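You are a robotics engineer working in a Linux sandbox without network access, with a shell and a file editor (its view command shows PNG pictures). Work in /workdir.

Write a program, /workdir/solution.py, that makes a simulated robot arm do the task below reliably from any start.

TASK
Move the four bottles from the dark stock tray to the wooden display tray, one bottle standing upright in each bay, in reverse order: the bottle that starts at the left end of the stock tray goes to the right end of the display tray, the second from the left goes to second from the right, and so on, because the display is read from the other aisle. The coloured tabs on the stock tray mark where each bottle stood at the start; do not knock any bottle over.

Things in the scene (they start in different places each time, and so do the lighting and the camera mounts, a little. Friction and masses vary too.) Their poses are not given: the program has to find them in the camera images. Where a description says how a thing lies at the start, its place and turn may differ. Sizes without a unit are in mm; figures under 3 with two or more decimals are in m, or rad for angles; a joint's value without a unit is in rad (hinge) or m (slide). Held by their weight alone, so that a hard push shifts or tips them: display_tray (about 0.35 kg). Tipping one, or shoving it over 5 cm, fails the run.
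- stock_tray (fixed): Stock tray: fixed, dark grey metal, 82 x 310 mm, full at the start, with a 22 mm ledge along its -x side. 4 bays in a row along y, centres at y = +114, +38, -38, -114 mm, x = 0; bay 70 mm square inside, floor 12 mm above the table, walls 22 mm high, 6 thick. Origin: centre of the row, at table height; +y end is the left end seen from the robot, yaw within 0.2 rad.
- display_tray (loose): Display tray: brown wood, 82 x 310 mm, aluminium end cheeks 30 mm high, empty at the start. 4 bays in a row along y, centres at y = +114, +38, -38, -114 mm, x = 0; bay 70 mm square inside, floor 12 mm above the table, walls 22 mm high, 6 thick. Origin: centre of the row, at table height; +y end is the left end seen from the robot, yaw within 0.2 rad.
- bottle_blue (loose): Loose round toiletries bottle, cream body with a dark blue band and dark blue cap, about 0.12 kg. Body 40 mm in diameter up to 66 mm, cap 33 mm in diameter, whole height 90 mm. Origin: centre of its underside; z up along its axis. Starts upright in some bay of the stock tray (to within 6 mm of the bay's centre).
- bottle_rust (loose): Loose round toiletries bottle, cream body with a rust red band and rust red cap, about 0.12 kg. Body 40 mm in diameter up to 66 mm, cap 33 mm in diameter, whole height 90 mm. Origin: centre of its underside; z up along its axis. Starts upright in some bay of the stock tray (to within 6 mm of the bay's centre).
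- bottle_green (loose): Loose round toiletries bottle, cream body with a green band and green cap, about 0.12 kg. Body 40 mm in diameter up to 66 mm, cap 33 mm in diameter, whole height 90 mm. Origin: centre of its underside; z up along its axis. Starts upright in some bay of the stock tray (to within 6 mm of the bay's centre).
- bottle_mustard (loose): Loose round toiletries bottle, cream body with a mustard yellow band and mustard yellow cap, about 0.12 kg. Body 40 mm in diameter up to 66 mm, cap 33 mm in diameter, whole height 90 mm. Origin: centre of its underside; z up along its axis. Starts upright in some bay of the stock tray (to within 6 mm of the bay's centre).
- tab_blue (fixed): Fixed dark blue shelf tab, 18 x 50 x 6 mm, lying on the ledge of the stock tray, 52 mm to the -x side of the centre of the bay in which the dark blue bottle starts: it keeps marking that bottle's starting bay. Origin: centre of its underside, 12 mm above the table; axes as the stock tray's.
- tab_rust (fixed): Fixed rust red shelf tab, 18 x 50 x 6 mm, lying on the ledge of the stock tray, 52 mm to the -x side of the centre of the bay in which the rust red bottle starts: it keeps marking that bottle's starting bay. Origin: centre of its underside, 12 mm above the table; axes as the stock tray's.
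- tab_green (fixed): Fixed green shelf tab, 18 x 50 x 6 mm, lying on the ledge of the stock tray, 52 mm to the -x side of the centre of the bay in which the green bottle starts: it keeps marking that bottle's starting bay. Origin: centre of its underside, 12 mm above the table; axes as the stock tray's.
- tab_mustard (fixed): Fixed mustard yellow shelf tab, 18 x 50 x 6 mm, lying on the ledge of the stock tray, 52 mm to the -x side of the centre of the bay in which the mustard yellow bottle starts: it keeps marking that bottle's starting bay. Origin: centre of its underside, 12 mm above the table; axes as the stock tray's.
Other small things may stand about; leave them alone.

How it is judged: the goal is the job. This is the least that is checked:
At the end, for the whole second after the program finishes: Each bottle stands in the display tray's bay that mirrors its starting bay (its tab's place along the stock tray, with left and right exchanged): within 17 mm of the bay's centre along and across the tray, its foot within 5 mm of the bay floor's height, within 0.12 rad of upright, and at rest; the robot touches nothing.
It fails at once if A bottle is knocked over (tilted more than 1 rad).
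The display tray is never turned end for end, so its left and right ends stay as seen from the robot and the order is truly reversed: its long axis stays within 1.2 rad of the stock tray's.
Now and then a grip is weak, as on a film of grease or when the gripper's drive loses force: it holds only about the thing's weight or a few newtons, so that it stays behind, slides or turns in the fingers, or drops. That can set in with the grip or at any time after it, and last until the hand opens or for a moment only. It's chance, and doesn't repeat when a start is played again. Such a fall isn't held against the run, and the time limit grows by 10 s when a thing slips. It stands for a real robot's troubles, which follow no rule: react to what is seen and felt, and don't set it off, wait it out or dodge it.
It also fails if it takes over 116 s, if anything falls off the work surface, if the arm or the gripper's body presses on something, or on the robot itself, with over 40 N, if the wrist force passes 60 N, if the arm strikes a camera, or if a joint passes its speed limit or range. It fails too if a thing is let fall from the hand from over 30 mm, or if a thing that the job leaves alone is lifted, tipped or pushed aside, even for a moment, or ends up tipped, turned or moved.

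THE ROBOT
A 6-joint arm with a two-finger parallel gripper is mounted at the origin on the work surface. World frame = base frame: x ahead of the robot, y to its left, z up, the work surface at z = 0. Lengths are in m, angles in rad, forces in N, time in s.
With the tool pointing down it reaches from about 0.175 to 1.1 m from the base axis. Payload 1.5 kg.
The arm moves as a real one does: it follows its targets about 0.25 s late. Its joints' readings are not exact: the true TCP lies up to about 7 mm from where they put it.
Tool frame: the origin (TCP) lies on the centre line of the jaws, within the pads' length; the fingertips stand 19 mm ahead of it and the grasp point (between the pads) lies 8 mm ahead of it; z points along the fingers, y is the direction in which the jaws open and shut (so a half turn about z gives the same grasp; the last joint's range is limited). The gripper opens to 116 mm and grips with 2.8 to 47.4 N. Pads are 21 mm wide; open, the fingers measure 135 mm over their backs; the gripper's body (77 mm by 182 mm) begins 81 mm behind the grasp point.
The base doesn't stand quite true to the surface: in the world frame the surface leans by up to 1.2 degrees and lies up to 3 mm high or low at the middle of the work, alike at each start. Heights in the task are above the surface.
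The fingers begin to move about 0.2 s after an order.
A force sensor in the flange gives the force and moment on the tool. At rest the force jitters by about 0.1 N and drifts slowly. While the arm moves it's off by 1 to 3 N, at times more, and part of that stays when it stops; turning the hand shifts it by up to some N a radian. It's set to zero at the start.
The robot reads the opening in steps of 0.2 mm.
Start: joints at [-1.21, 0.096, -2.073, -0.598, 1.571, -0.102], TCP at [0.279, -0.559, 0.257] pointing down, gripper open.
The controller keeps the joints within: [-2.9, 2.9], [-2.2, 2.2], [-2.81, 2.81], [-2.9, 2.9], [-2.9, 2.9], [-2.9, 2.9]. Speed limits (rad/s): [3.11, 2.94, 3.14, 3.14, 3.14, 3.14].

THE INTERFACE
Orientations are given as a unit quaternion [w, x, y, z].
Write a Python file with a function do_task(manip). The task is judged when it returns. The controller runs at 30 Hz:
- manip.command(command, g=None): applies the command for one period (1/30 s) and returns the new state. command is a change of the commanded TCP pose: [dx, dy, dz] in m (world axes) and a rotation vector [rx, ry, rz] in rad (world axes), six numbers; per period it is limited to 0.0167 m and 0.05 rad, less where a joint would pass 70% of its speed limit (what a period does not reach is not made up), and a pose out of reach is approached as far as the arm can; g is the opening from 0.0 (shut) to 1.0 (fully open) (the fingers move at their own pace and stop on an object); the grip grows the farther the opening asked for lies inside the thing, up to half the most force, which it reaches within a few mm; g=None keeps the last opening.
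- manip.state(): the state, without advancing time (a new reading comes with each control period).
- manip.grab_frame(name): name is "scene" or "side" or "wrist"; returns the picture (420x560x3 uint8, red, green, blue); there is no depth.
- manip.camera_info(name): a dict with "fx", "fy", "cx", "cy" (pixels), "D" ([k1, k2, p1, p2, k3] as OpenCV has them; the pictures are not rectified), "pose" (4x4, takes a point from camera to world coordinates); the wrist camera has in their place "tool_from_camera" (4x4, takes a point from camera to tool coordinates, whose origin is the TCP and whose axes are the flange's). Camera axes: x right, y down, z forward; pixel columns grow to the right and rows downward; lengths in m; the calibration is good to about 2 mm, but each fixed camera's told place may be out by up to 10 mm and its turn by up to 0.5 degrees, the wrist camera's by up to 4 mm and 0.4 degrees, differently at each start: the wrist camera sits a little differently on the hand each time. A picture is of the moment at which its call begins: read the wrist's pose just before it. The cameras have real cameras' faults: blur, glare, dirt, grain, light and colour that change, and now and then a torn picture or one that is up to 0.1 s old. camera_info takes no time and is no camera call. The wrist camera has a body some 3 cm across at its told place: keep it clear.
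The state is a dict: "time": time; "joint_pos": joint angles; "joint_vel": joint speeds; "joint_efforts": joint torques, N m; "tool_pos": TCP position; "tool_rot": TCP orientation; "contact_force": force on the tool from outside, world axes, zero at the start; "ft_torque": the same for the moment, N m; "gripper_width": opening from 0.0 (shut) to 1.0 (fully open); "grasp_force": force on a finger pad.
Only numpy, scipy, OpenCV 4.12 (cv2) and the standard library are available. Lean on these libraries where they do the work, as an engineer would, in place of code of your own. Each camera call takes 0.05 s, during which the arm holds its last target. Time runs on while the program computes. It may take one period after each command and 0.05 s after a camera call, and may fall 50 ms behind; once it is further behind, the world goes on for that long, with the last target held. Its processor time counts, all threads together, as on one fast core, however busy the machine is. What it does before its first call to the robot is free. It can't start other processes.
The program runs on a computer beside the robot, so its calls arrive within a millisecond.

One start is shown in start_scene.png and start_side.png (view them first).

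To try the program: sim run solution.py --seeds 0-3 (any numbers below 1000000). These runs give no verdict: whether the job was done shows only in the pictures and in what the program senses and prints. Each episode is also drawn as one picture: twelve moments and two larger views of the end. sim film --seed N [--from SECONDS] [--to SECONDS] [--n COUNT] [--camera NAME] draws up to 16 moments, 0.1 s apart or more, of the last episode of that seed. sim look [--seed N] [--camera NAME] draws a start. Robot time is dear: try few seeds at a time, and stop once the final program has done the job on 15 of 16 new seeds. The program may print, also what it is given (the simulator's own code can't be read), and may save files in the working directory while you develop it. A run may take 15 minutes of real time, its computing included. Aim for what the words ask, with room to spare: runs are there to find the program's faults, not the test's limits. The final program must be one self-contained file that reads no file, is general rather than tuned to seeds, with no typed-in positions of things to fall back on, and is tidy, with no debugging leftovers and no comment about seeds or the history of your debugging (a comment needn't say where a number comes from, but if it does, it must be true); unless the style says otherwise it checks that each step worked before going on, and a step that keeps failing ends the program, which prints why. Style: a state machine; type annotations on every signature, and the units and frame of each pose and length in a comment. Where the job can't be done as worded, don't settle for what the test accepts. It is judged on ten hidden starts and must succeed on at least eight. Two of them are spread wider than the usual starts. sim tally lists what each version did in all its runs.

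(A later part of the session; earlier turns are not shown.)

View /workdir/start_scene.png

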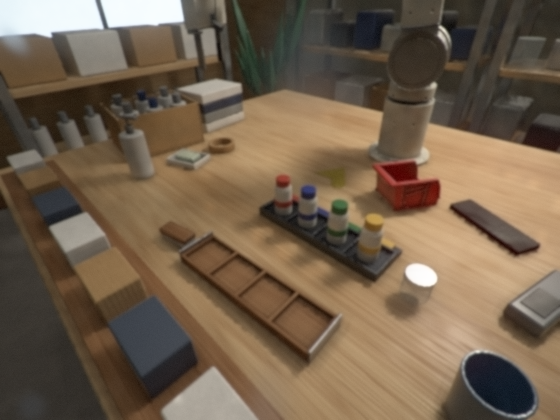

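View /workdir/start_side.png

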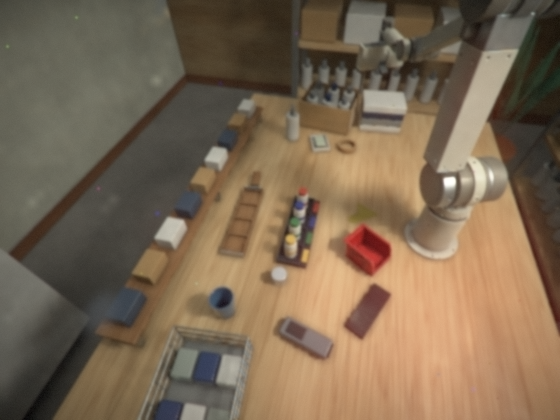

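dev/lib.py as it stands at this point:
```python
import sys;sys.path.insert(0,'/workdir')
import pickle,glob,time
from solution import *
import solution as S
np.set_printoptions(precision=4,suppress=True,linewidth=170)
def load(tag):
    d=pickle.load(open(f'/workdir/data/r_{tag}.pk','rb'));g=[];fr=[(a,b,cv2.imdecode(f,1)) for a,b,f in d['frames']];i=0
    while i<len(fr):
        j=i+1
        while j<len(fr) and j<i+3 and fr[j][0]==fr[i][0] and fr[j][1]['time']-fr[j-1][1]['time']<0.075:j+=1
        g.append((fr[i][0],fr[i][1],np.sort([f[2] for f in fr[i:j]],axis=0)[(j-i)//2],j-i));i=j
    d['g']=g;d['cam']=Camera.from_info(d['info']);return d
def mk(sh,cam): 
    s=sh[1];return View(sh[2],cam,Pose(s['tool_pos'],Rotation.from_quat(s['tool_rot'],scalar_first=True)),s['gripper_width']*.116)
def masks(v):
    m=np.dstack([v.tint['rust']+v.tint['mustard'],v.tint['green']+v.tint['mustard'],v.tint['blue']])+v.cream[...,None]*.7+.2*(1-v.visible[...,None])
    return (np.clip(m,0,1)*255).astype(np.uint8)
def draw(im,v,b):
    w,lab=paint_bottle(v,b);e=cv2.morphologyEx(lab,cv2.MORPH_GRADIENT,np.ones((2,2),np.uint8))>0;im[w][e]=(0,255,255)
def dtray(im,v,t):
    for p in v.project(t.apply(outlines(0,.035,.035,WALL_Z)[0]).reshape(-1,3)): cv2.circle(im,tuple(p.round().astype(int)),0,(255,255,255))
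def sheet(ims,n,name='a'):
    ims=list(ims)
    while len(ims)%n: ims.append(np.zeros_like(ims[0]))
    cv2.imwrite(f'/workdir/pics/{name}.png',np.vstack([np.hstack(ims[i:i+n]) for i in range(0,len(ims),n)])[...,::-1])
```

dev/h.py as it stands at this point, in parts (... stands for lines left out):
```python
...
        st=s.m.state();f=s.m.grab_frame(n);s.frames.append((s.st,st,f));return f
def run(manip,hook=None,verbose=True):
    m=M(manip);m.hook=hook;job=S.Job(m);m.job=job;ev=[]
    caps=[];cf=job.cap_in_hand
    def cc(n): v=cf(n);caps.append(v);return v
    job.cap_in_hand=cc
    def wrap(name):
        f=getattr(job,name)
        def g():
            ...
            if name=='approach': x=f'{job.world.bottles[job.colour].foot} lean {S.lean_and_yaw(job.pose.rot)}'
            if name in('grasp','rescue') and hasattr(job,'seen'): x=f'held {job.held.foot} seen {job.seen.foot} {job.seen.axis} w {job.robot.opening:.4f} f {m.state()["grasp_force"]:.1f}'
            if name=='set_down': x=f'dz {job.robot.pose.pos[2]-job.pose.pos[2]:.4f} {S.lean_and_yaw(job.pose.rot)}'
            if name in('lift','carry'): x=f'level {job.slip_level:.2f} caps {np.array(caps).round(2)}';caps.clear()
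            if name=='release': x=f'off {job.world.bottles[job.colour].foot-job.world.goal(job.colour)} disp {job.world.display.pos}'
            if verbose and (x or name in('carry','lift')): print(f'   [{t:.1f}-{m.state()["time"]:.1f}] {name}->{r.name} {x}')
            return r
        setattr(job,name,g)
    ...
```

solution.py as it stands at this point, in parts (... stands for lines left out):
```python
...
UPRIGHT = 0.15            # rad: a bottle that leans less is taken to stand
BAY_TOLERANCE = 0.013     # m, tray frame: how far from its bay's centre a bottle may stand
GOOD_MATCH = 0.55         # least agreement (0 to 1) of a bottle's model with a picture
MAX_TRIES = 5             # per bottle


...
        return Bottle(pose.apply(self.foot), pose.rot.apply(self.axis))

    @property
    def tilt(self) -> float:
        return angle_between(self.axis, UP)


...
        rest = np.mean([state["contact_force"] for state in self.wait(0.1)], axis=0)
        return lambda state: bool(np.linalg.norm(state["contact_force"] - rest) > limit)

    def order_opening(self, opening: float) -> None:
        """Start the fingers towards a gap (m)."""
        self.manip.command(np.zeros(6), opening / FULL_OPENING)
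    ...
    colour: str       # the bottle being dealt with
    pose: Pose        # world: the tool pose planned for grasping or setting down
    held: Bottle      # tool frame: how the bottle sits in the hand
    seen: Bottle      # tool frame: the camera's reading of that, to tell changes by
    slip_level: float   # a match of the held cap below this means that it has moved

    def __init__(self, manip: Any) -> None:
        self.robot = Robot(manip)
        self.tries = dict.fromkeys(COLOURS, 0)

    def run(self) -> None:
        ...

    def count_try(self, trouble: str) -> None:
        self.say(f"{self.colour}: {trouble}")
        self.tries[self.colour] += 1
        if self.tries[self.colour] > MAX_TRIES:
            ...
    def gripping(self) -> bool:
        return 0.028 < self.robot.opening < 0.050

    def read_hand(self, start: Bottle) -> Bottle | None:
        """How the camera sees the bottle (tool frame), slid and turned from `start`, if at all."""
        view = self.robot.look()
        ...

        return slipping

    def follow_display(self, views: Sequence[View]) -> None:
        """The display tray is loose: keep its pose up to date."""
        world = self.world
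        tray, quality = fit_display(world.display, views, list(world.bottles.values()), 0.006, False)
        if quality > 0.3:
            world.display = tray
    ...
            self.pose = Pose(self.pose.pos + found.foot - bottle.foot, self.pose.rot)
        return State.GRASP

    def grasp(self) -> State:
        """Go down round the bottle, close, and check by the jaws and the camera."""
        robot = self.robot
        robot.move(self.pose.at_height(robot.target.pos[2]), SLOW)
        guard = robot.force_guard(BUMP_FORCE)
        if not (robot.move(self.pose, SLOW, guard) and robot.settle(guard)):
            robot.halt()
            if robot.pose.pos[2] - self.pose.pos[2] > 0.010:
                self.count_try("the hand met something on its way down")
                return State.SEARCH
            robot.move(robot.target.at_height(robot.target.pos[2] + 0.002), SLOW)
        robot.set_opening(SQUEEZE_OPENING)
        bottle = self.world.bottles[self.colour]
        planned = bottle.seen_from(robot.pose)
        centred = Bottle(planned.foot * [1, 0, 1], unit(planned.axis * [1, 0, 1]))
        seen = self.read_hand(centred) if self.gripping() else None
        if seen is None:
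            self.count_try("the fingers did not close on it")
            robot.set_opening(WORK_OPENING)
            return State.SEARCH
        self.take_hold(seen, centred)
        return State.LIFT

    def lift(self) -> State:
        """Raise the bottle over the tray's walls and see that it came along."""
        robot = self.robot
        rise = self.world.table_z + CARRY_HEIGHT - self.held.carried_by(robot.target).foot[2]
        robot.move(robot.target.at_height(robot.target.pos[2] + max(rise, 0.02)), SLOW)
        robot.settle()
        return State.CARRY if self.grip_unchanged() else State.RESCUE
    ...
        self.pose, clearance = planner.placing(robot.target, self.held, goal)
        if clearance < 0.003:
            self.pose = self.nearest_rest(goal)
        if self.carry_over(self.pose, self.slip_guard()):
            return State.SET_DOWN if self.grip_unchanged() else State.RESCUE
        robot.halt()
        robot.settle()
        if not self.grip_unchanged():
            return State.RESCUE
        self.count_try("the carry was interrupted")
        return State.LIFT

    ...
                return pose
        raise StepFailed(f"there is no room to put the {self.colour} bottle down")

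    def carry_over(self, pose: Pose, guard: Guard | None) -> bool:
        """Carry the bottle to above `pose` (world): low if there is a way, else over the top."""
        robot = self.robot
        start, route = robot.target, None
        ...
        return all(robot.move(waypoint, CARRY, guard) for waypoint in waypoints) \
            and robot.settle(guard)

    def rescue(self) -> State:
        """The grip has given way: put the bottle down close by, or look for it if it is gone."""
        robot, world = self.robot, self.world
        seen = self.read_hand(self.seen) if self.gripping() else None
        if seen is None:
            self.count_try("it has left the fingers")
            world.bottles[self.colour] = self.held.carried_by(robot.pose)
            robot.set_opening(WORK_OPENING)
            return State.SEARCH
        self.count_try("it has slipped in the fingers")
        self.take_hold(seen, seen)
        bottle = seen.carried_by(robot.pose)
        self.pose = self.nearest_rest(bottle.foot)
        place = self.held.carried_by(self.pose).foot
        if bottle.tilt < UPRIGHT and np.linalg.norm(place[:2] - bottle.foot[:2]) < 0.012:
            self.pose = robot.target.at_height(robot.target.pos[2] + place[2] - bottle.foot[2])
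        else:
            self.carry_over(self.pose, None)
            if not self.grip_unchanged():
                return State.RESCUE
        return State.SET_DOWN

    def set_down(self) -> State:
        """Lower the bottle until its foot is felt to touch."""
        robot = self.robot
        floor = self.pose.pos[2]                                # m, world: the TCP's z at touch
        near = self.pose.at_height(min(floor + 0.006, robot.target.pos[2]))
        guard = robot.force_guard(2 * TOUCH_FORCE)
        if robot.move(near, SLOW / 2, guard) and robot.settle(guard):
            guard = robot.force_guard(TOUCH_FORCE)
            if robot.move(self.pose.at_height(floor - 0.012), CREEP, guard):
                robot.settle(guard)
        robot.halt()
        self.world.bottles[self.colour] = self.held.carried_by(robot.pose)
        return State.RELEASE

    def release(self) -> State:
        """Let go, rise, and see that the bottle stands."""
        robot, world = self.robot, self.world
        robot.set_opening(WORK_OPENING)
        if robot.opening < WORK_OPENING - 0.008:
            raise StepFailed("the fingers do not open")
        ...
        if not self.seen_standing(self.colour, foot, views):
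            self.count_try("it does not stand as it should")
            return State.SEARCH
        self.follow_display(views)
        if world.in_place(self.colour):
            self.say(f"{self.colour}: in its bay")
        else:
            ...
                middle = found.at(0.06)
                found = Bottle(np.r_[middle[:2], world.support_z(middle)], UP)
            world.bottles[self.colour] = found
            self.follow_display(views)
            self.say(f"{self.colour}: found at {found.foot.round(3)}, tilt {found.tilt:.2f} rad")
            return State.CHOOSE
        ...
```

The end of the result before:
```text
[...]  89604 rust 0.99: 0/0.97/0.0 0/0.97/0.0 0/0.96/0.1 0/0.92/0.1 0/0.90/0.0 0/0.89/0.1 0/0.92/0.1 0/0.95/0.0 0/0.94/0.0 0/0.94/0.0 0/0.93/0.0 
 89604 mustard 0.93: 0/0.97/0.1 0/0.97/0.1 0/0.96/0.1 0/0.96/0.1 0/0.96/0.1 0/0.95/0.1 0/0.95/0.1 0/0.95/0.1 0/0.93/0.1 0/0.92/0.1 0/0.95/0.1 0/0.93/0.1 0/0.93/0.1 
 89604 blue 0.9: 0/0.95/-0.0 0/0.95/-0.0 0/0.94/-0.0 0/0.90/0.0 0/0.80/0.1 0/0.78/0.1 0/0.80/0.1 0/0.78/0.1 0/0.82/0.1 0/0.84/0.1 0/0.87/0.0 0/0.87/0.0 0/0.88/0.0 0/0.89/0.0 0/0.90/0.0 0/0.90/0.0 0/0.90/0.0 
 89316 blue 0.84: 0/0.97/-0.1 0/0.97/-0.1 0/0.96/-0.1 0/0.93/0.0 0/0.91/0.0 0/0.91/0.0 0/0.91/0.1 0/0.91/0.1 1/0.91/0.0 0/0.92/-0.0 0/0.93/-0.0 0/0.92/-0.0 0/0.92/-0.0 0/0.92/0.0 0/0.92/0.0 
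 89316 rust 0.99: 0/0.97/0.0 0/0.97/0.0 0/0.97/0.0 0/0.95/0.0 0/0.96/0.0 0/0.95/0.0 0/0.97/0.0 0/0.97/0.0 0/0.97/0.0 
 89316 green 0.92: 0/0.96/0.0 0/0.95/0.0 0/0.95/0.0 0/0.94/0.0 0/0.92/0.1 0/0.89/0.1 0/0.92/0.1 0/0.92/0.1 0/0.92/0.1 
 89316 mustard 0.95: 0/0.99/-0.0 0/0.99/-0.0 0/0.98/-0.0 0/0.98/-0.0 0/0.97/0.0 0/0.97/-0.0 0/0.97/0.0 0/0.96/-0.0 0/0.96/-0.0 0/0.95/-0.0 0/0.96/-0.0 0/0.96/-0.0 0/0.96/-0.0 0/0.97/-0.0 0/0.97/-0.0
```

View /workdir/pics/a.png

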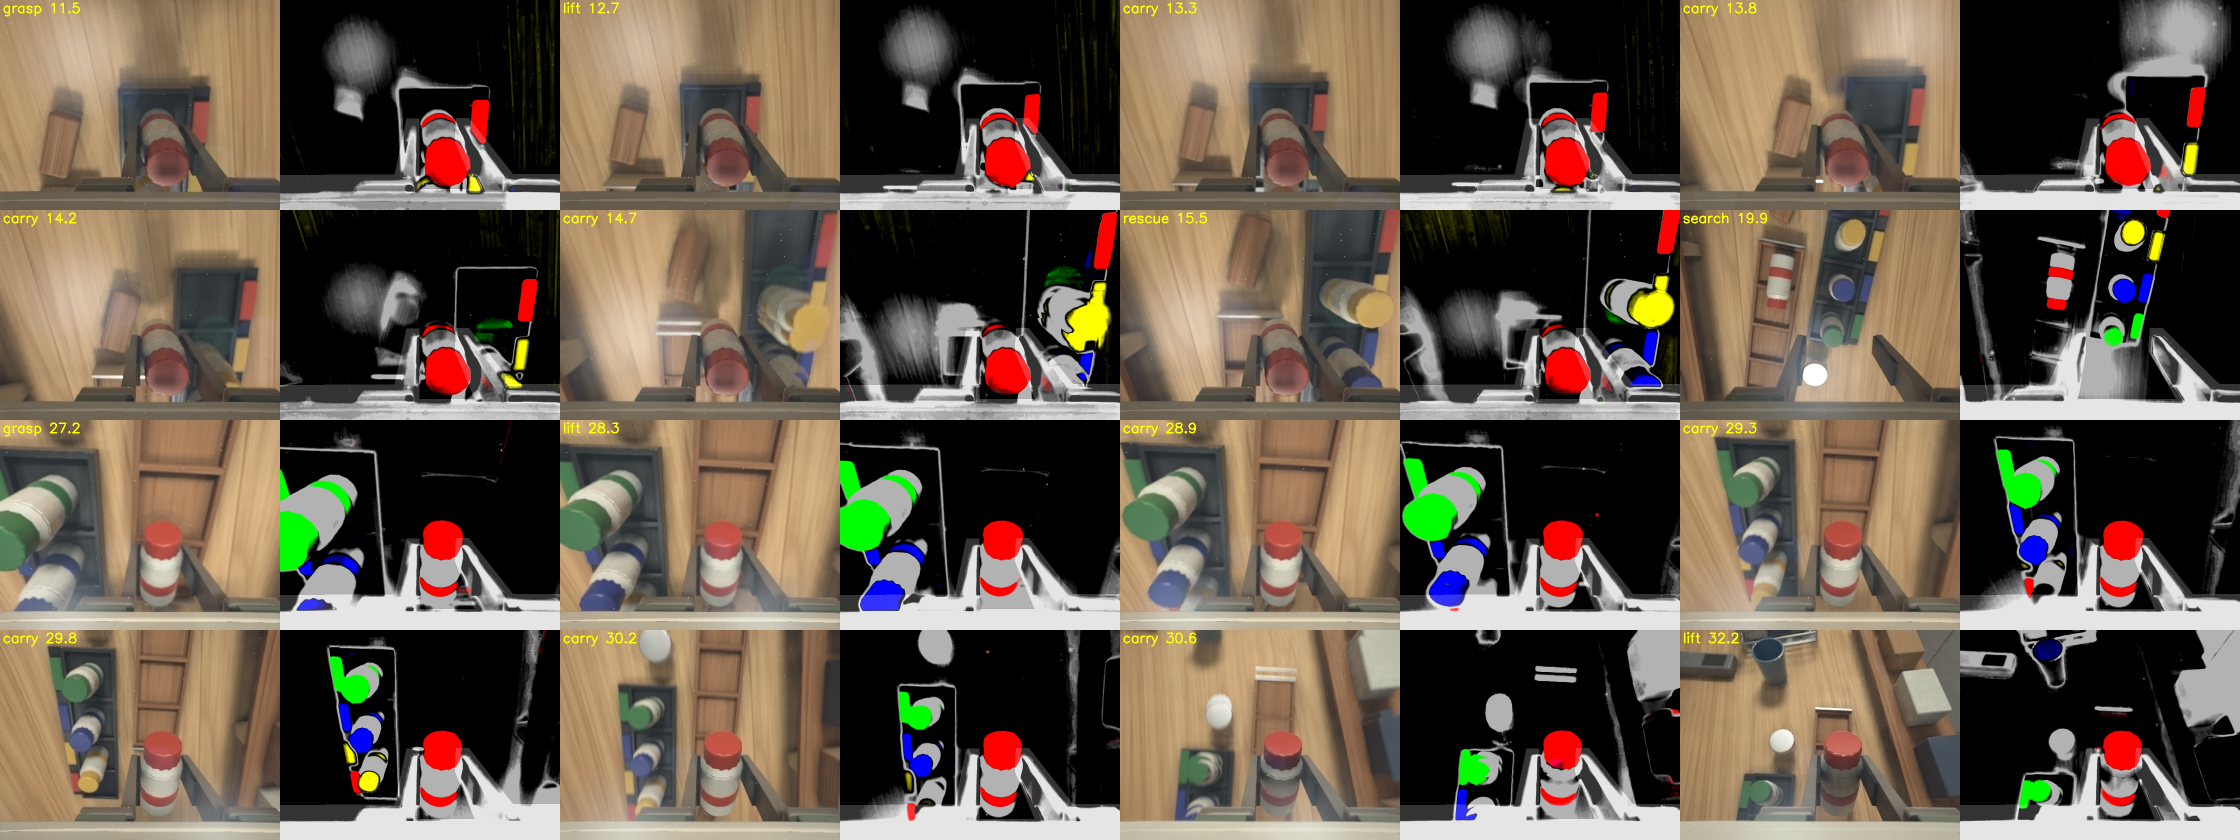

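```bash
cd /workdir; python3 - <<'E'
exec(open('dev/ed.py').read())
rep('''    @property
    def tilt(self)''','''    def slipped(self, slide: float, turn: float) -> Bottle:
        """A held bottle (tool frame), turned about the jaws' axis (rad) and slid foot first (m)."""
        turned = self.carried_by(Pose(np.zeros(3), Rotation.from_rotvec([0.0, turn, 0.0])))
        return Bottle(turned.at(-slide), turned.axis)

    @property
    def tilt(self)''')
a=s.index("    def read_hand(");b=s.index("    def follow_display")
s=s[:a]+'''    def measure_slip(self, view: View, start: Bottle) -> Array | None:
        """Slide (m) and turn (rad) of the held bottle from `start` (tool frame), if it is seen."""
        finder = self.finder([view])

        def evidence(slip: Array) -> float:
            return finder.evidence(start.slipped(*slip).carried_by(view.tool))

        slip = max(lattice(np.arange(-0.021, 0.06, 0.007), np.linspace(-0.9, 0.9, 13)), key=evidence)
        slip = slip + maximise(lambda d: evidence(slip + d), np.array([0.003, 0.07]))
        seen = finder.match(start.slipped(*slip).carried_by(view.tool)) > GOOD_MATCH
        return slip if seen else None

    def seen_to_slip(self) -> bool:
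        """Whether two frames in a row show the bottle moved in the hand."""
        return all(self.imprint.offset(self.robot.look(frames=1)) > SLIP_PIXELS for _ in range(2))

    def grip_unchanged(self) -> bool:
        return self.gripping() and not self.seen_to_slip()

    def slip_guard(self) -> Guard:
        """A guard that fires on a bump, a change in the jaws, or a bottle seen to move in them."""
        bumped, opening = self.robot.force_guard(BUMP_FORCE), self.robot.opening
        periods = count(1)

        def slipping(state: Reading) -> bool:
            return (bumped(state) or abs(self.robot.opening - opening) > 0.002
                    or (next(periods) % 5 == 0 and self.seen_to_slip()))

        return slipping

'''+s[b:]
rep('''    seen: Bottle      # tool frame: the camera's reading of that, to tell changes by
    slip_level: float   # a match of the held cap below this means that it has moved
''','''    seen: Bottle      # tool frame: the camera's reading of that, to measure slips from
    imprint: Imprint  # its look in the hand, to notice slips by
''')
rep("MAX_TRIES = 5             # per bottle","SLIP_PIXELS = 6           # a held bottle that moves this far in the picture has slipped\nMAX_SETBACKS = 8          # per bottle")
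s=s.replace("MAX_TRIES","MAX_SETBACKS").replace("count_try","setback").replace("self.tries","self.setbacks")
a=s.index("    def grasp(self) -> State");b=s.index("    def lift(self)")
s=s[:a]+'''    def grasp(self) -> State:
        """Go down round the bottle, close, and check by the jaws and the camera."""
        robot, bottle = self.robot, self.world.bottles[self.colour]
        robot.move(self.pose.at_height(robot.target.pos[2]), SLOW)
        z = self.pose.pos[2]                                    # m, world
        if self.planner.clearance(self.pose) < Planner.AMPLE:
            robot.lower(z + 0.022, SLOW)
            robot.feel_down(z)
        elif not robot.lower(z, SLOW):
            robot.feel_down(z)
        if robot.pose.pos[2] > z + 0.012:
            self.setback("the hand met something on its way down")
            return State.SEARCH
        robot.set_opening(SQUEEZE_OPENING)
        view = robot.look()
        planned = bottle.seen_from(view.tool)
        centred = Bottle(planned.foot * [1, 0, 1], unit(planned.axis * [1, 0, 1]))
        slip = self.measure_slip(view, centred)
        if not self.gripping() or slip is None:
            self.setback("the fingers did not close on it")
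            robot.set_opening(WORK_OPENING)
            return State.SEARCH
        self.seen = centred.slipped(*slip)
        self.held = centred if bottle.tilt < UPRIGHT and abs(slip[1]) < UPRIGHT else self.seen
        self.imprint = Imprint(view, self.colour, self.seen)
        return State.LIFT

'''+s[b:]
a=s.index("    def rescue(self)");b=s.index("    def release(self)")
s=s[:a]+'''    def rescue(self) -> State:
        """The grip has given way: put the bottle down close by, or look for it if it is gone."""
        robot = self.robot
        view = robot.look()
        if not self.gripping():
            self.setback("it has left the fingers")
            self.world.bottles[self.colour] = self.held.carried_by(robot.pose)
            return State.SEARCH
        self.setback("it has slipped in the fingers")
        slip = self.measure_slip(view, self.seen)
        if slip is not None:
            self.seen, self.held = self.seen.slipped(*slip), self.held.slipped(*slip)
        self.imprint = Imprint(view, self.colour, self.seen)
        bottle = self.held.carried_by(robot.pose)
        self.pose = self.nearest_rest(bottle.foot)
        place = self.held.carried_by(self.pose).foot
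        if bottle.tilt < UPRIGHT and np.linalg.norm(place[:2] - bottle.foot[:2]) < 0.011:
            self.pose = robot.target.at_height(robot.target.pos[2] + place[2] - bottle.foot[2])
            return State.SET_DOWN
        if self.carry_over(self.pose) and self.grip_unchanged():
            return State.SET_DOWN
        return State.RESCUE

    def set_down(self) -> State:
        """Lower the bottle until its foot is felt to touch, or must have in a weak grip."""
        robot = self.robot
        floor = self.pose.pos[2]                                # m, world: the TCP's z at touch
        start = robot.target
        doubt = 0.018 if self.setbacks[self.colour] else 0.009  # m
        robot.lower(floor + doubt, SLOW / 2)
        robot.feel_down(floor - 0.012)
        if robot.pose.pos[2] > floor + doubt + 0.003 and self.grip_unchanged():
            self.setback("something is under its foot")
            robot.reach(start, SLOW)
            self.follow_display([robot.look()], 0.024)
            return State.CARRY
        self.world.bottles[self.colour] = self.held.carried_by(robot.pose)
        return State.RELEASE

'''+s[b:]
rep('''        if self.carry_over(self.pose, self.slip_guard()):
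            return State.SET_DOWN if self.grip_unchanged() else State.RESCUE
        robot.halt()
        robot.settle()
        if not self.grip_unchanged():
            return State.RESCUE
''','''        arrived = self.carry_over(self.pose)
        if not self.grip_unchanged():
            return State.RESCUE
        if arrived:
            return State.SET_DOWN
''')
rep('''    def carry_over(self, pose: Pose, guard: Guard | None) -> bool:
        """Carry the bottle to above `pose` (world): low if there is a way, else over the top."""''','''    def carry_over(self, pose: Pose) -> bool:
        """Carry the bottle to above `pose` (world): low if there is a way, else over the top.

        False if the carry was stopped by a slip or a bump.
        """''')
rep('''        return all(robot.move(waypoint, CARRY, guard) for waypoint in waypoints) \\
            and robot.settle(guard)
''','''        guard = self.slip_guard()
        if all(robot.move(waypoint, CARRY, guard) for waypoint in waypoints) and robot.settle(guard):
            return True
        robot.halt()
        robot.settle()
        return False
''')
rep('''    def order_opening(''','''    def lower(self, z: float, speed: float) -> bool:
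        """Take the TCP down to z (m, world), if it is higher. False if it bumped into something."""
        if z >= self.target.pos[2]:
            return True
        bumped = self.force_guard(BUMP_FORCE)
        if self.move(self.target.at_height(z), speed, bumped) and self.settle(bumped):
            return True
        self.halt()
        self.reach(self.target.at_height(self.target.pos[2] + 0.004), SLOW)
        return False

    def feel_down(self, z: float) -> None:
        """Creep down until a lasting touch is felt or the TCP is at z (m, world)."""
        for _ in range(4):
            touched = self.force_guard(TOUCH_FORCE)
            if self.move(self.target.at_height(z), CREEP, touched) and self.settle(touched):
                return
            self.halt()
            if touched(self.wait(0.07)[-1]):
                self._step_to(self.target.at_height(self.target.pos[2] + 0.001))
                return

    def order_opening(''')
rep("def follow_display(self, views: Sequence[View]) -> None:","def follow_display(self, views: Sequence[View], reach: float = 0.006) -> None:")
rep('keep its pose up to date."""','keep its pose up to date, looking `reach` (m) around."""')
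rep("list(world.bottles.values()), 0.006, False)","list(world.bottles.values()), reach, False)")
rep('''            self.follow_display(views)
            self.say(f"{self.colour}: found''','''            self.follow_display(views, 0.015)
            self.say(f"{self.colour}: found''')
save()
h=open('/workdir/dev/h.py').read()
h=h.replace("""    caps=[];cf=job.cap_in_hand
    def cc(n): v=cf(n);caps.append(v);return v
    job.cap_in_hand=cc
""","""    caps=[];cf=S.Imprint.offset
    def cc(a,b): v=cf(a,b);caps.append(v);return v
    S.Imprint.offset=cc
""").replace("x=f'level {job.slip_level:.2f} caps {np.array(caps).round(2)}';","x=f'px {caps} f {m.state()[\"grasp_force\"]:.1f}' if max(caps,default=9)>1 else '';").replace("(x or name in('carry','lift'))","x")
open('/workdir/dev/h.py','w').write(h)
E
cat > dev/t6.py <<'E'
from lib import *
rng=np.random.default_rng(0)
for tag in sys.argv[1:]:
    d=load(tag);g=d['g'][:4];cam=calibrate_mount([mk(x,d['cam']) for x in g]);V=[mk(x,cam) for x in g]
    st=scan_for_stock(V[:2]);di=scan_for_display(V[:2],st)
    s2,q=fit_stock(st,V);d2,q2=fit_display(di,V,[],.012,True);bays,q3=read_tabs(s2,V)
    W=World(s2,d2,bays);W.map_other_things(V);order=sorted(COLOURS,key=bays.get)[::-1];res=[];tt=[]
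    for it in range(60):
        k=rng.integers(4);c=order[k]
        for i,o in enumerate(order): W.bottles[o]=Bottle(W.goal(o) if i<k else bay_floor(s2,bays[o]),UP)
        while True:
            u,u2=rng.random(2);a=W.bottles[c].foot;b=W.goal(c);p=np.array([a[0]+u*(b[0]-a[0]),a[1]+u2*(b[1]-a[1]),0])+np.r_[rng.normal(0,.025,2),0];h=rng.random()*6.28;ax=np.array([np.cos(h),np.sin(h),0])
            for z in(.02,.042):
                B=Bottle(p+UP*(W.table_z+z)-.045*ax,ax);ok=W.room(np.array([B.at(t) for t in(.005,.025,.045,.065,.08)]),c).min()>.017
                if ok:break
            if ok:break
        out=[]
        for stage in(0,1):
            if stage:
                for o in order:
                    if o!=c: W.bottles[o]=Bottle(W.goal(o),UP)
            P=Planner(W,cam,c);t=time.time();pose,cl=P.grasp(B);held=B.seen_from(pose);pp,c2=P.placing(pose,held,W.goal(c));n=-1
            if c2<.003:
                n=99
                for i,pl in enumerate(P.resting_places(W.goal(c))[:40]):
                    if P.placing(pose,held,pl)[1]>.003: n=i;break
            tt.append(time.time()-t);out+=[cl,n,angle_between(pose.rot.apply(UP),-UP)]
        res.append([z]+out)
    r=np.array(res);ok=(r[:,[1,4]]>-.004)&(r[:,[2,5]]<99)
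    print(tag,'table share',(r[:,0]<.03).mean(),'grasp ok',(r[:,[1,4]]>-.004).mean(0),(r[:,[1,4]]>.002).mean(0),'all ok',ok.mean(0),'either',ok.any(1).mean(),'direct',(r[:,[2,5]]<0).mean(0),'time',np.max(tt))
    print(r[~ok.any(1)])
E
python3 dev/t6.py 89553 89604 89316
```

```bash
cd /workdir; sim run dev/h.py --seeds 5-8 | grep -v "approach->GRASP\|grasp->LIFT"
```

```text
89553 table share 0.03333333333333333 grasp ok [0.6333 0.5833] [0.45   0.2667] all ok [0.6167 0.4833] either 0.6333333333333333 direct [0.65 0.3 ] time 0.512362003326416
[[ 0.042  -0.0255 99.      0.39   -0.0255 99.      0.39  ]
 [ 0.042  -0.0111 -1.      0.39   -0.0111 -1.      0.39  ]
 [ 0.042  -0.0084  3.      0.78   -0.0035 99.      0.52  ]
 [ 0.042  -0.0247 -1.      0.39   -0.0247 -1.      0.39  ]
 [ 0.042  -0.0252 -1.      0.39   -0.0252  7.      0.39  ]
 [ 0.042  -0.0183  8.      0.39   -0.0183 27.      0.39  ]
 [ 0.042  -0.0255 -1.      0.39   -0.0255  7.      0.39  ]
 [ 0.042   0.0004 99.      0.39   -0.0133 99.      0.39  ]
 [ 0.042  -0.0131 -1.      0.39   -0.0131 -1.      0.39  ]
 [ 0.042  -0.0041 -1.      0.39   -0.0041 12.      0.39  ]
 [ 0.042  -0.0196 -1.      0.39   -0.0196 -1.      0.39  ]
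 [ 0.02   -0.0433 36.      0.39   -0.0433 99.      0.39  ]
 [ 0.042  -0.0062 -1.      0.52   -0.0048 12.      0.52  ]
 [ 0.042  -0.0233 -1.      0.39   -0.0233 12.      0.39  ]
 [ 0.042  -0.0213  8.      0.39   -0.0213 27.      0.39  ]
 [ 0.042  -0.0259  8.      0.39   -0.0259 27.      0.39  ]
 [ 0.042  -0.0063 -1.      0.78   -0.0063  2.      0.78  ]
 [ 0.042  -0.0109 -1.      0.39   -0.0153 12.      0.39  ]
 [ 0.042  -0.0063  1.      0.39   -0.0063 99.      0.39  ]
 [ 0.042  -0.012  -1.      0.78   -0.012  -1.      0.78  ]
 [ 0.042  -0.0098  1.      0.65   -0.0003 99.      0.39  ]
 [ 0.042  -0.0063 -1.      0.78   -0.0063  2.      0.78  ]]
89604 table share 0.18333333333333332 grasp ok [0.65   0.5833] [0.5333 0.4833] all ok [0.65   0.4667] either 0.6666666666666666 direct [0.6667 0.3833] time 0.5487604141235352
[[ 0.02   -0.0049  8.      0.52   -0.0049 99.      0.52  ]
 [ 0.042  -0.0261  2.      0.39   -0.0261  2.      0.39  ]
 [ 0.042  -0.0196  3.      0.39   -0.0196 99.      0.39  ]
 [ 0.02   -0.0171 -1.      0.65   -0.0171 -1.      0.65  ]
 [ 0.042  -0.0161 -1.      0.65   -0.0161 -1.      0.65  ]
 [ 0.02   -0.0049  1.      0.39   -0.0049  7.      0.91  ]
 [ 0.02   -0.0157 -1.      0.78   -0.0157 -1.      0.78  ]
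 [ 0.042  -0.0054 29.      0.39   -0.0054 99.      0.39  ]
 [ 0.042  -0.0153 -1.      0.78   -0.0153 -1.      0.78  ]
 [ 0.042  -0.0056  2.      0.39   -0.0056  2.      0.39  ]
 [ 0.02   -0.015   3.      0.52   -0.0142 -1.      0.91  ]
 [ 0.02   -0.0116 -1.      0.52   -0.0116 -1.      0.52  ]
 [ 0.042  -0.0227  1.      0.39   -0.0227 99.      0.39  ]
 [ 0.042  -0.0053 -1.      0.39   -0.0053 -1.      0.39  ]
 [ 0.042  -0.0109  1.      0.65   -0.0109 18.      0.65  ]
 [ 0.042  -0.0076  2.      0.39   -0.0076  2.      0.39  ]
 [ 0.042  -0.0141 -1.      0.39   -0.0141 -1.      0.39  ]
 [ 0.02   -0.01   -1.      1.04   -0.01   -1.      1.04  ]
 [ 0.042  -0.0187  1.      0.39   -0.0187 99.      0.39  ]
 [ 0.042  -0.0255 -1.      0.39   -0.0255  2.      0.39  ]]
89316 table share 0.0 grasp ok [0.8667 0.7833] [0.6667 0.4833] all ok [0.8333 0.75  ] either 0.9 direct [0.7  0.45] time 0.506176233291626
[[ 0.042  -0.0114  2.      0.39   -0.0114 30.      0.39  ]
 [ 0.042  -0.0251 99.      0.39   -0.0251 30.      0.39  ]
 [ 0.042  -0.0151 -1.      0.65   -0.0151  7.      0.65  ]
 [ 0.042  -0.0079 -1.      0.78   -0.0079 -1.      0.78  ]
 [ 0.042  -0.0188 -1.      0.39   -0.0188 -1.      0.39  ]
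 [ 0.042  -0.0066 99.      0.39   -0.0066 30.      0.39  ]]
```

```text
seed 5: stopped at 43.88 s: the arm or the gripper's body pressed on something with over 40 N (43.88 s, 1.05 s of it while the program computed)
  peaks (forces smoothed over 0.04 s; joint_speed as a share of its limit): {'wrist_N': 43.15, 'joint_speed': 0.64}
  printed:
      7.7 s  stock, left to right: green, mustard, rust, blue
       [0.0-7.7] survey->CHOOSE stock [ 0.6071  0.0256 -0.0049] -0.095 disp [ 0.4534  0.17   -0.0037] -0.197 mount [-0.0023 -0.002   0.0002]
       [16.6-19.2] set_down->RELEASE dz -0.0065 [-0.0017  0.0002  0.     -1.717 ]
     21.2 s  blue: in its bay
       [19.2-21.2] release->CHOOSE off [ 0.0019 -0.0003 -0.    ] disp [ 0.4524  0.1684 -0.0037]
       [29.1-31.6] set_down->RELEASE dz -0.0046 [-0.0016  0.0002  0.     -1.7165]
     33.6 s  rust: in its bay
       [31.6-33.6] release->CHOOSE off [ 0.0008 -0.0017  0.    ] disp [ 0.4529  0.1683 -0.0037]
     37.4 s  mustard: the fingers did not close on it
       [35.0-38.1] grasp->SEARCH held [-0.0005  0.      0.0491] seen [-0.002   0.      0.0507] [ 0.0307  0.     -0.9995] w 0.0680 f 0.0
seed 6: ran (104.8 s, 4.35 s of it while the program computed)
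  peaks (forces smoothed over 0.04 s; joint_speed as a share of its limit): {'wrist_N': 14.18, 'joint_speed': 0.37}
  printed:
      7.6 s  stock, left to right: blue, rust, mustard, green
       [0.0-7.6] survey->CHOOSE stock [ 0.499  -0.101  -0.0027] -0.066 disp [ 0.634  -0.0239 -0.0014] -0.074 mount [ 0.0009 -0.0022  0.004 ]
       [11.7-12.7] lift->RESCUE px [16, 16] f 11.0
     12.9 s  green: it has slipped in the fingers
       [12.7-12.9] rescue->SET_DOWN held [-0.0013  0.      0.0773] seen [-0.0008  0.      0.0824] [ 0.0043  0.     -1.    ] w 0.0393 f 11.0
       [12.9-14.3] set_down->RELEASE dz -0.0102 [ 0.      0.      0.     -1.6409]
     16.3 s  green: it stands, but not yet in its bay
       [14.3-16.3] release->CHOOSE off [-0.1556 -0.2994 -0.0013] disp [ 0.6366 -0.0264 -0.0014]
       [23.6-26.3] set_down->RELEASE dz -0.0047 [-0.0016  0.0001  0.     -1.6479]
     28.3 s  green: in its bay
       [26.3-28.3] release->CHOOSE off [ 0.0044 -0.0022  0.    ] disp [ 0.6343 -0.0256 -0.0014]
       [32.5-33.5] lift->RESCUE px [inf, inf] f 5.1
     33.6 s  mustard: it has slipped in the fingers
       [33.5-33.7] rescue->SET_DOWN held [-0.0006  0.      0.0786] seen [-0.0018  0.      0.084 ] [ 0.0166  0.     -0.9999] w 0.0395 f 5.1
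       [33.7-35.0] set_down->RELEASE dz -0.0103 [ 0.      0.      0.     -1.6427]
     37.0 s  mustard: it stands, but not yet in its bay
       [35.0-37.0] release->CHOOSE off [-0.1367 -0.1535 -0.0013] disp [ 0.6339 -0.0244 -0.0014]
       [43.3-46.0] set_down->RELEASE dz -0.0030 [-0.0016  0.0001  0.     -1.638 ]
     48.0 s  mustard: in its bay
       [46.0-48.0] release->CHOOSE off [ 0.0009 -0.0003  0.    ] disp [ 0.6346 -0.025  -0.0014]
       [54.5-56.7] set_down->RELEASE dz -0.0011 [-0.0015  0.0001  0.     -1.6428]
     58.8 s  rust: in its bay
       [56.7-58.8] release->CHOOSE off [ 0.0015 -0.0024  0.    ] disp [ 0.6351 -0.0248 -0.0014]
       [65.8-68.0] set_down->RELEASE dz 0.0007 [-0.0016  0.0001  0.     -1.6434]
     69.9 s  blue: in its bay
       [68.0-69.9] release->CHOOSE off [-0.      0.0023  0.    ] disp [ 0.635  -0.0267 -0.0014]
     71.6 s  mustard: it does not pass the last look
     75.4 s  mustard: found at [0.636 0.014 0.011], tilt 0.00 rad
     76.8 s  mustard: it does not pass the last look
     80.6 s  mustard: found at [0.637 0.014 0.011], tilt 0.00 rad
     82.0 s  mustard: it does not pass the last look
     85.8 s  mustard: found at [0.636 0.014 0.011], tilt 0.00 rad
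     87.3 s  mustard: it does not pass the last look
     91.1 s  mustard: found at [0.636 0.014 0.011], tilt 0.00 rad
     92.5 s  mustard: it does not pass the last look
     96.4 s  mustard: found at [0.637 0.014 0.011], tilt 0.00 rad
     97.8 s  mustard: it does not pass the last look
    101.7 s  mustard: found at [0.636 0.014 0.011], tilt 0.00 rad
    103.1 s  mustard: it does not pass the last look
    103.1 s  Stopped in INSPECT: too many setbacks with the mustard bottle, last: it does not pass the last look.
    tag 88003
    end 103.1167
seed 7: ran (66.87 s, 1.47 s of it while the program computed)
  peaks (forces smoothed over 0.04 s; joint_speed as a share of its limit): {'wrist_N': 23.56, 'joint_speed': 0.37}
  printed:
      7.7 s  stock, left to right: rust, mustard, blue, green
       [0.0-7.7] survey->CHOOSE stock [ 0.6814  0.0261 -0.003 ] -0.116 disp [ 0.4929 -0.0079 -0.0028] 0.120 mount [ 0.0008 -0.0001  0.0025]
       [11.7-12.6] lift->RESCUE px [inf, inf] f 4.7
     12.8 s  green: it has slipped in the fingers
       [12.6-12.8] rescue->SET_DOWN held [0.0009 0.     0.0773] seen [0.0019 0.     0.0817] [-0.0289  0.     -0.9996] w 0.0397 f 4.7
       [12.8-14.2] set_down->RELEASE dz -0.0108 [-0.      0.      0.     -1.5688]
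     16.1 s  green: it stands, but not yet in its bay
       [14.2-16.1] release->CHOOSE off [ 0.19   -0.1931 -0.0002] disp [ 0.4946 -0.0094 -0.0028]
       [22.7-25.4] set_down->RELEASE dz -0.0031 [-0.0018 -0.      0.     -1.5697]
     27.4 s  green: in its bay
       [25.4-27.4] release->CHOOSE off [ 0.003  -0.0007  0.    ] disp [ 0.4934 -0.0105 -0.0028]
       [34.3-36.5] set_down->RELEASE dz -0.0011 [-0.0014 -0.      0.     -1.5684]
     38.6 s  blue: in its bay
       [36.5-38.6] release->CHOOSE off [ 0.0018 -0.0023  0.    ] disp [ 0.4938 -0.01   -0.0028]
       [45.6-47.8] set_down->RELEASE dz 0.0008 [-0.001   0.0004  0.     -1.9608]
     49.8 s  mustard: in its bay
       [47.8-49.9] release->CHOOSE off [ 0.0021 -0.0005  0.    ] disp [ 0.493  -0.0098 -0.0028]
       [59.7-61.7] set_down->RELEASE dz 0.0027 [-0.001   0.001   0.     -2.3513]
     63.7 s  rust: in its bay
       [61.7-63.7] release->CHOOSE off [0.0022 0.0003 0.    ] disp [ 0.4934 -0.0097 -0.0028]
     65.4 s  All four bottles stand in their bays.
    tag 87085
    end 65.3833
seed 8: ran (59.13 s, 1.42 s of it while the program computed)
  peaks (forces smoothed over 0.04 s; joint_speed as a share of its limit): {'wrist_N': 13.12, 'joint_speed': 0.4}
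  printed:
      7.7 s  stock, left to right: blue, rust, green, mustard
       [0.0-7.7] survey->CHOOSE stock [ 0.5573  0.0958 -0.0023] 0.094 disp [ 0.6967 -0.0167 -0.0047] -0.059 mount [0.002  0.0003 0.002 ]
       [15.9-18.0] set_down->RELEASE dz 0.0011 [-0.0012  0.0012  0.     -2.3388]
     20.1 s  mustard: in its bay
       [18.0-20.1] release->CHOOSE off [ 0.     -0.0006 -0.    ] disp [ 0.6981 -0.0163 -0.0047]
       [26.8-28.9] set_down->RELEASE dz 0.0031 [-0.0014 -0.      0.     -1.5547]
     30.8 s  green: in its bay
       [28.9-30.8] release->CHOOSE off [ 0.0003 -0.0001 -0.    ] disp [ 0.699  -0.0166 -0.0047]
       [38.1-40.0] set_down->RELEASE dz 0.0051 [-0.0013 -0.      0.     -1.5561]
     42.0 s  rust: in its bay
       [40.0-42.0] release->CHOOSE off [ 0.0002  0.0006 -0.    ] disp [ 0.7    -0.0166 -0.0047]
       [52.3-54.1] set_down->RELEASE dz 0.0071 [-0.0014 -0.      0.     -1.5565]
     56.1 s  blue: in its bay
       [54.1-56.1] release->CHOOSE off [-0.0009  0.002  -0.    ] disp [ 0.7009 -0.0177 -0.0047]
     57.6 s  All four bottles stand in their bays.
    tag 91328
    end 57.65
seed 5 drawn, picture: /workdir/pics/film_16_5.png
seed 6 drawn, picture: /workdir/pics/film_16_6.png
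seed 7 drawn, picture: /workdir/pics/film_16_7.png
seed 8 drawn, picture: /workdir/pics/film_16_8.png
4 run
```

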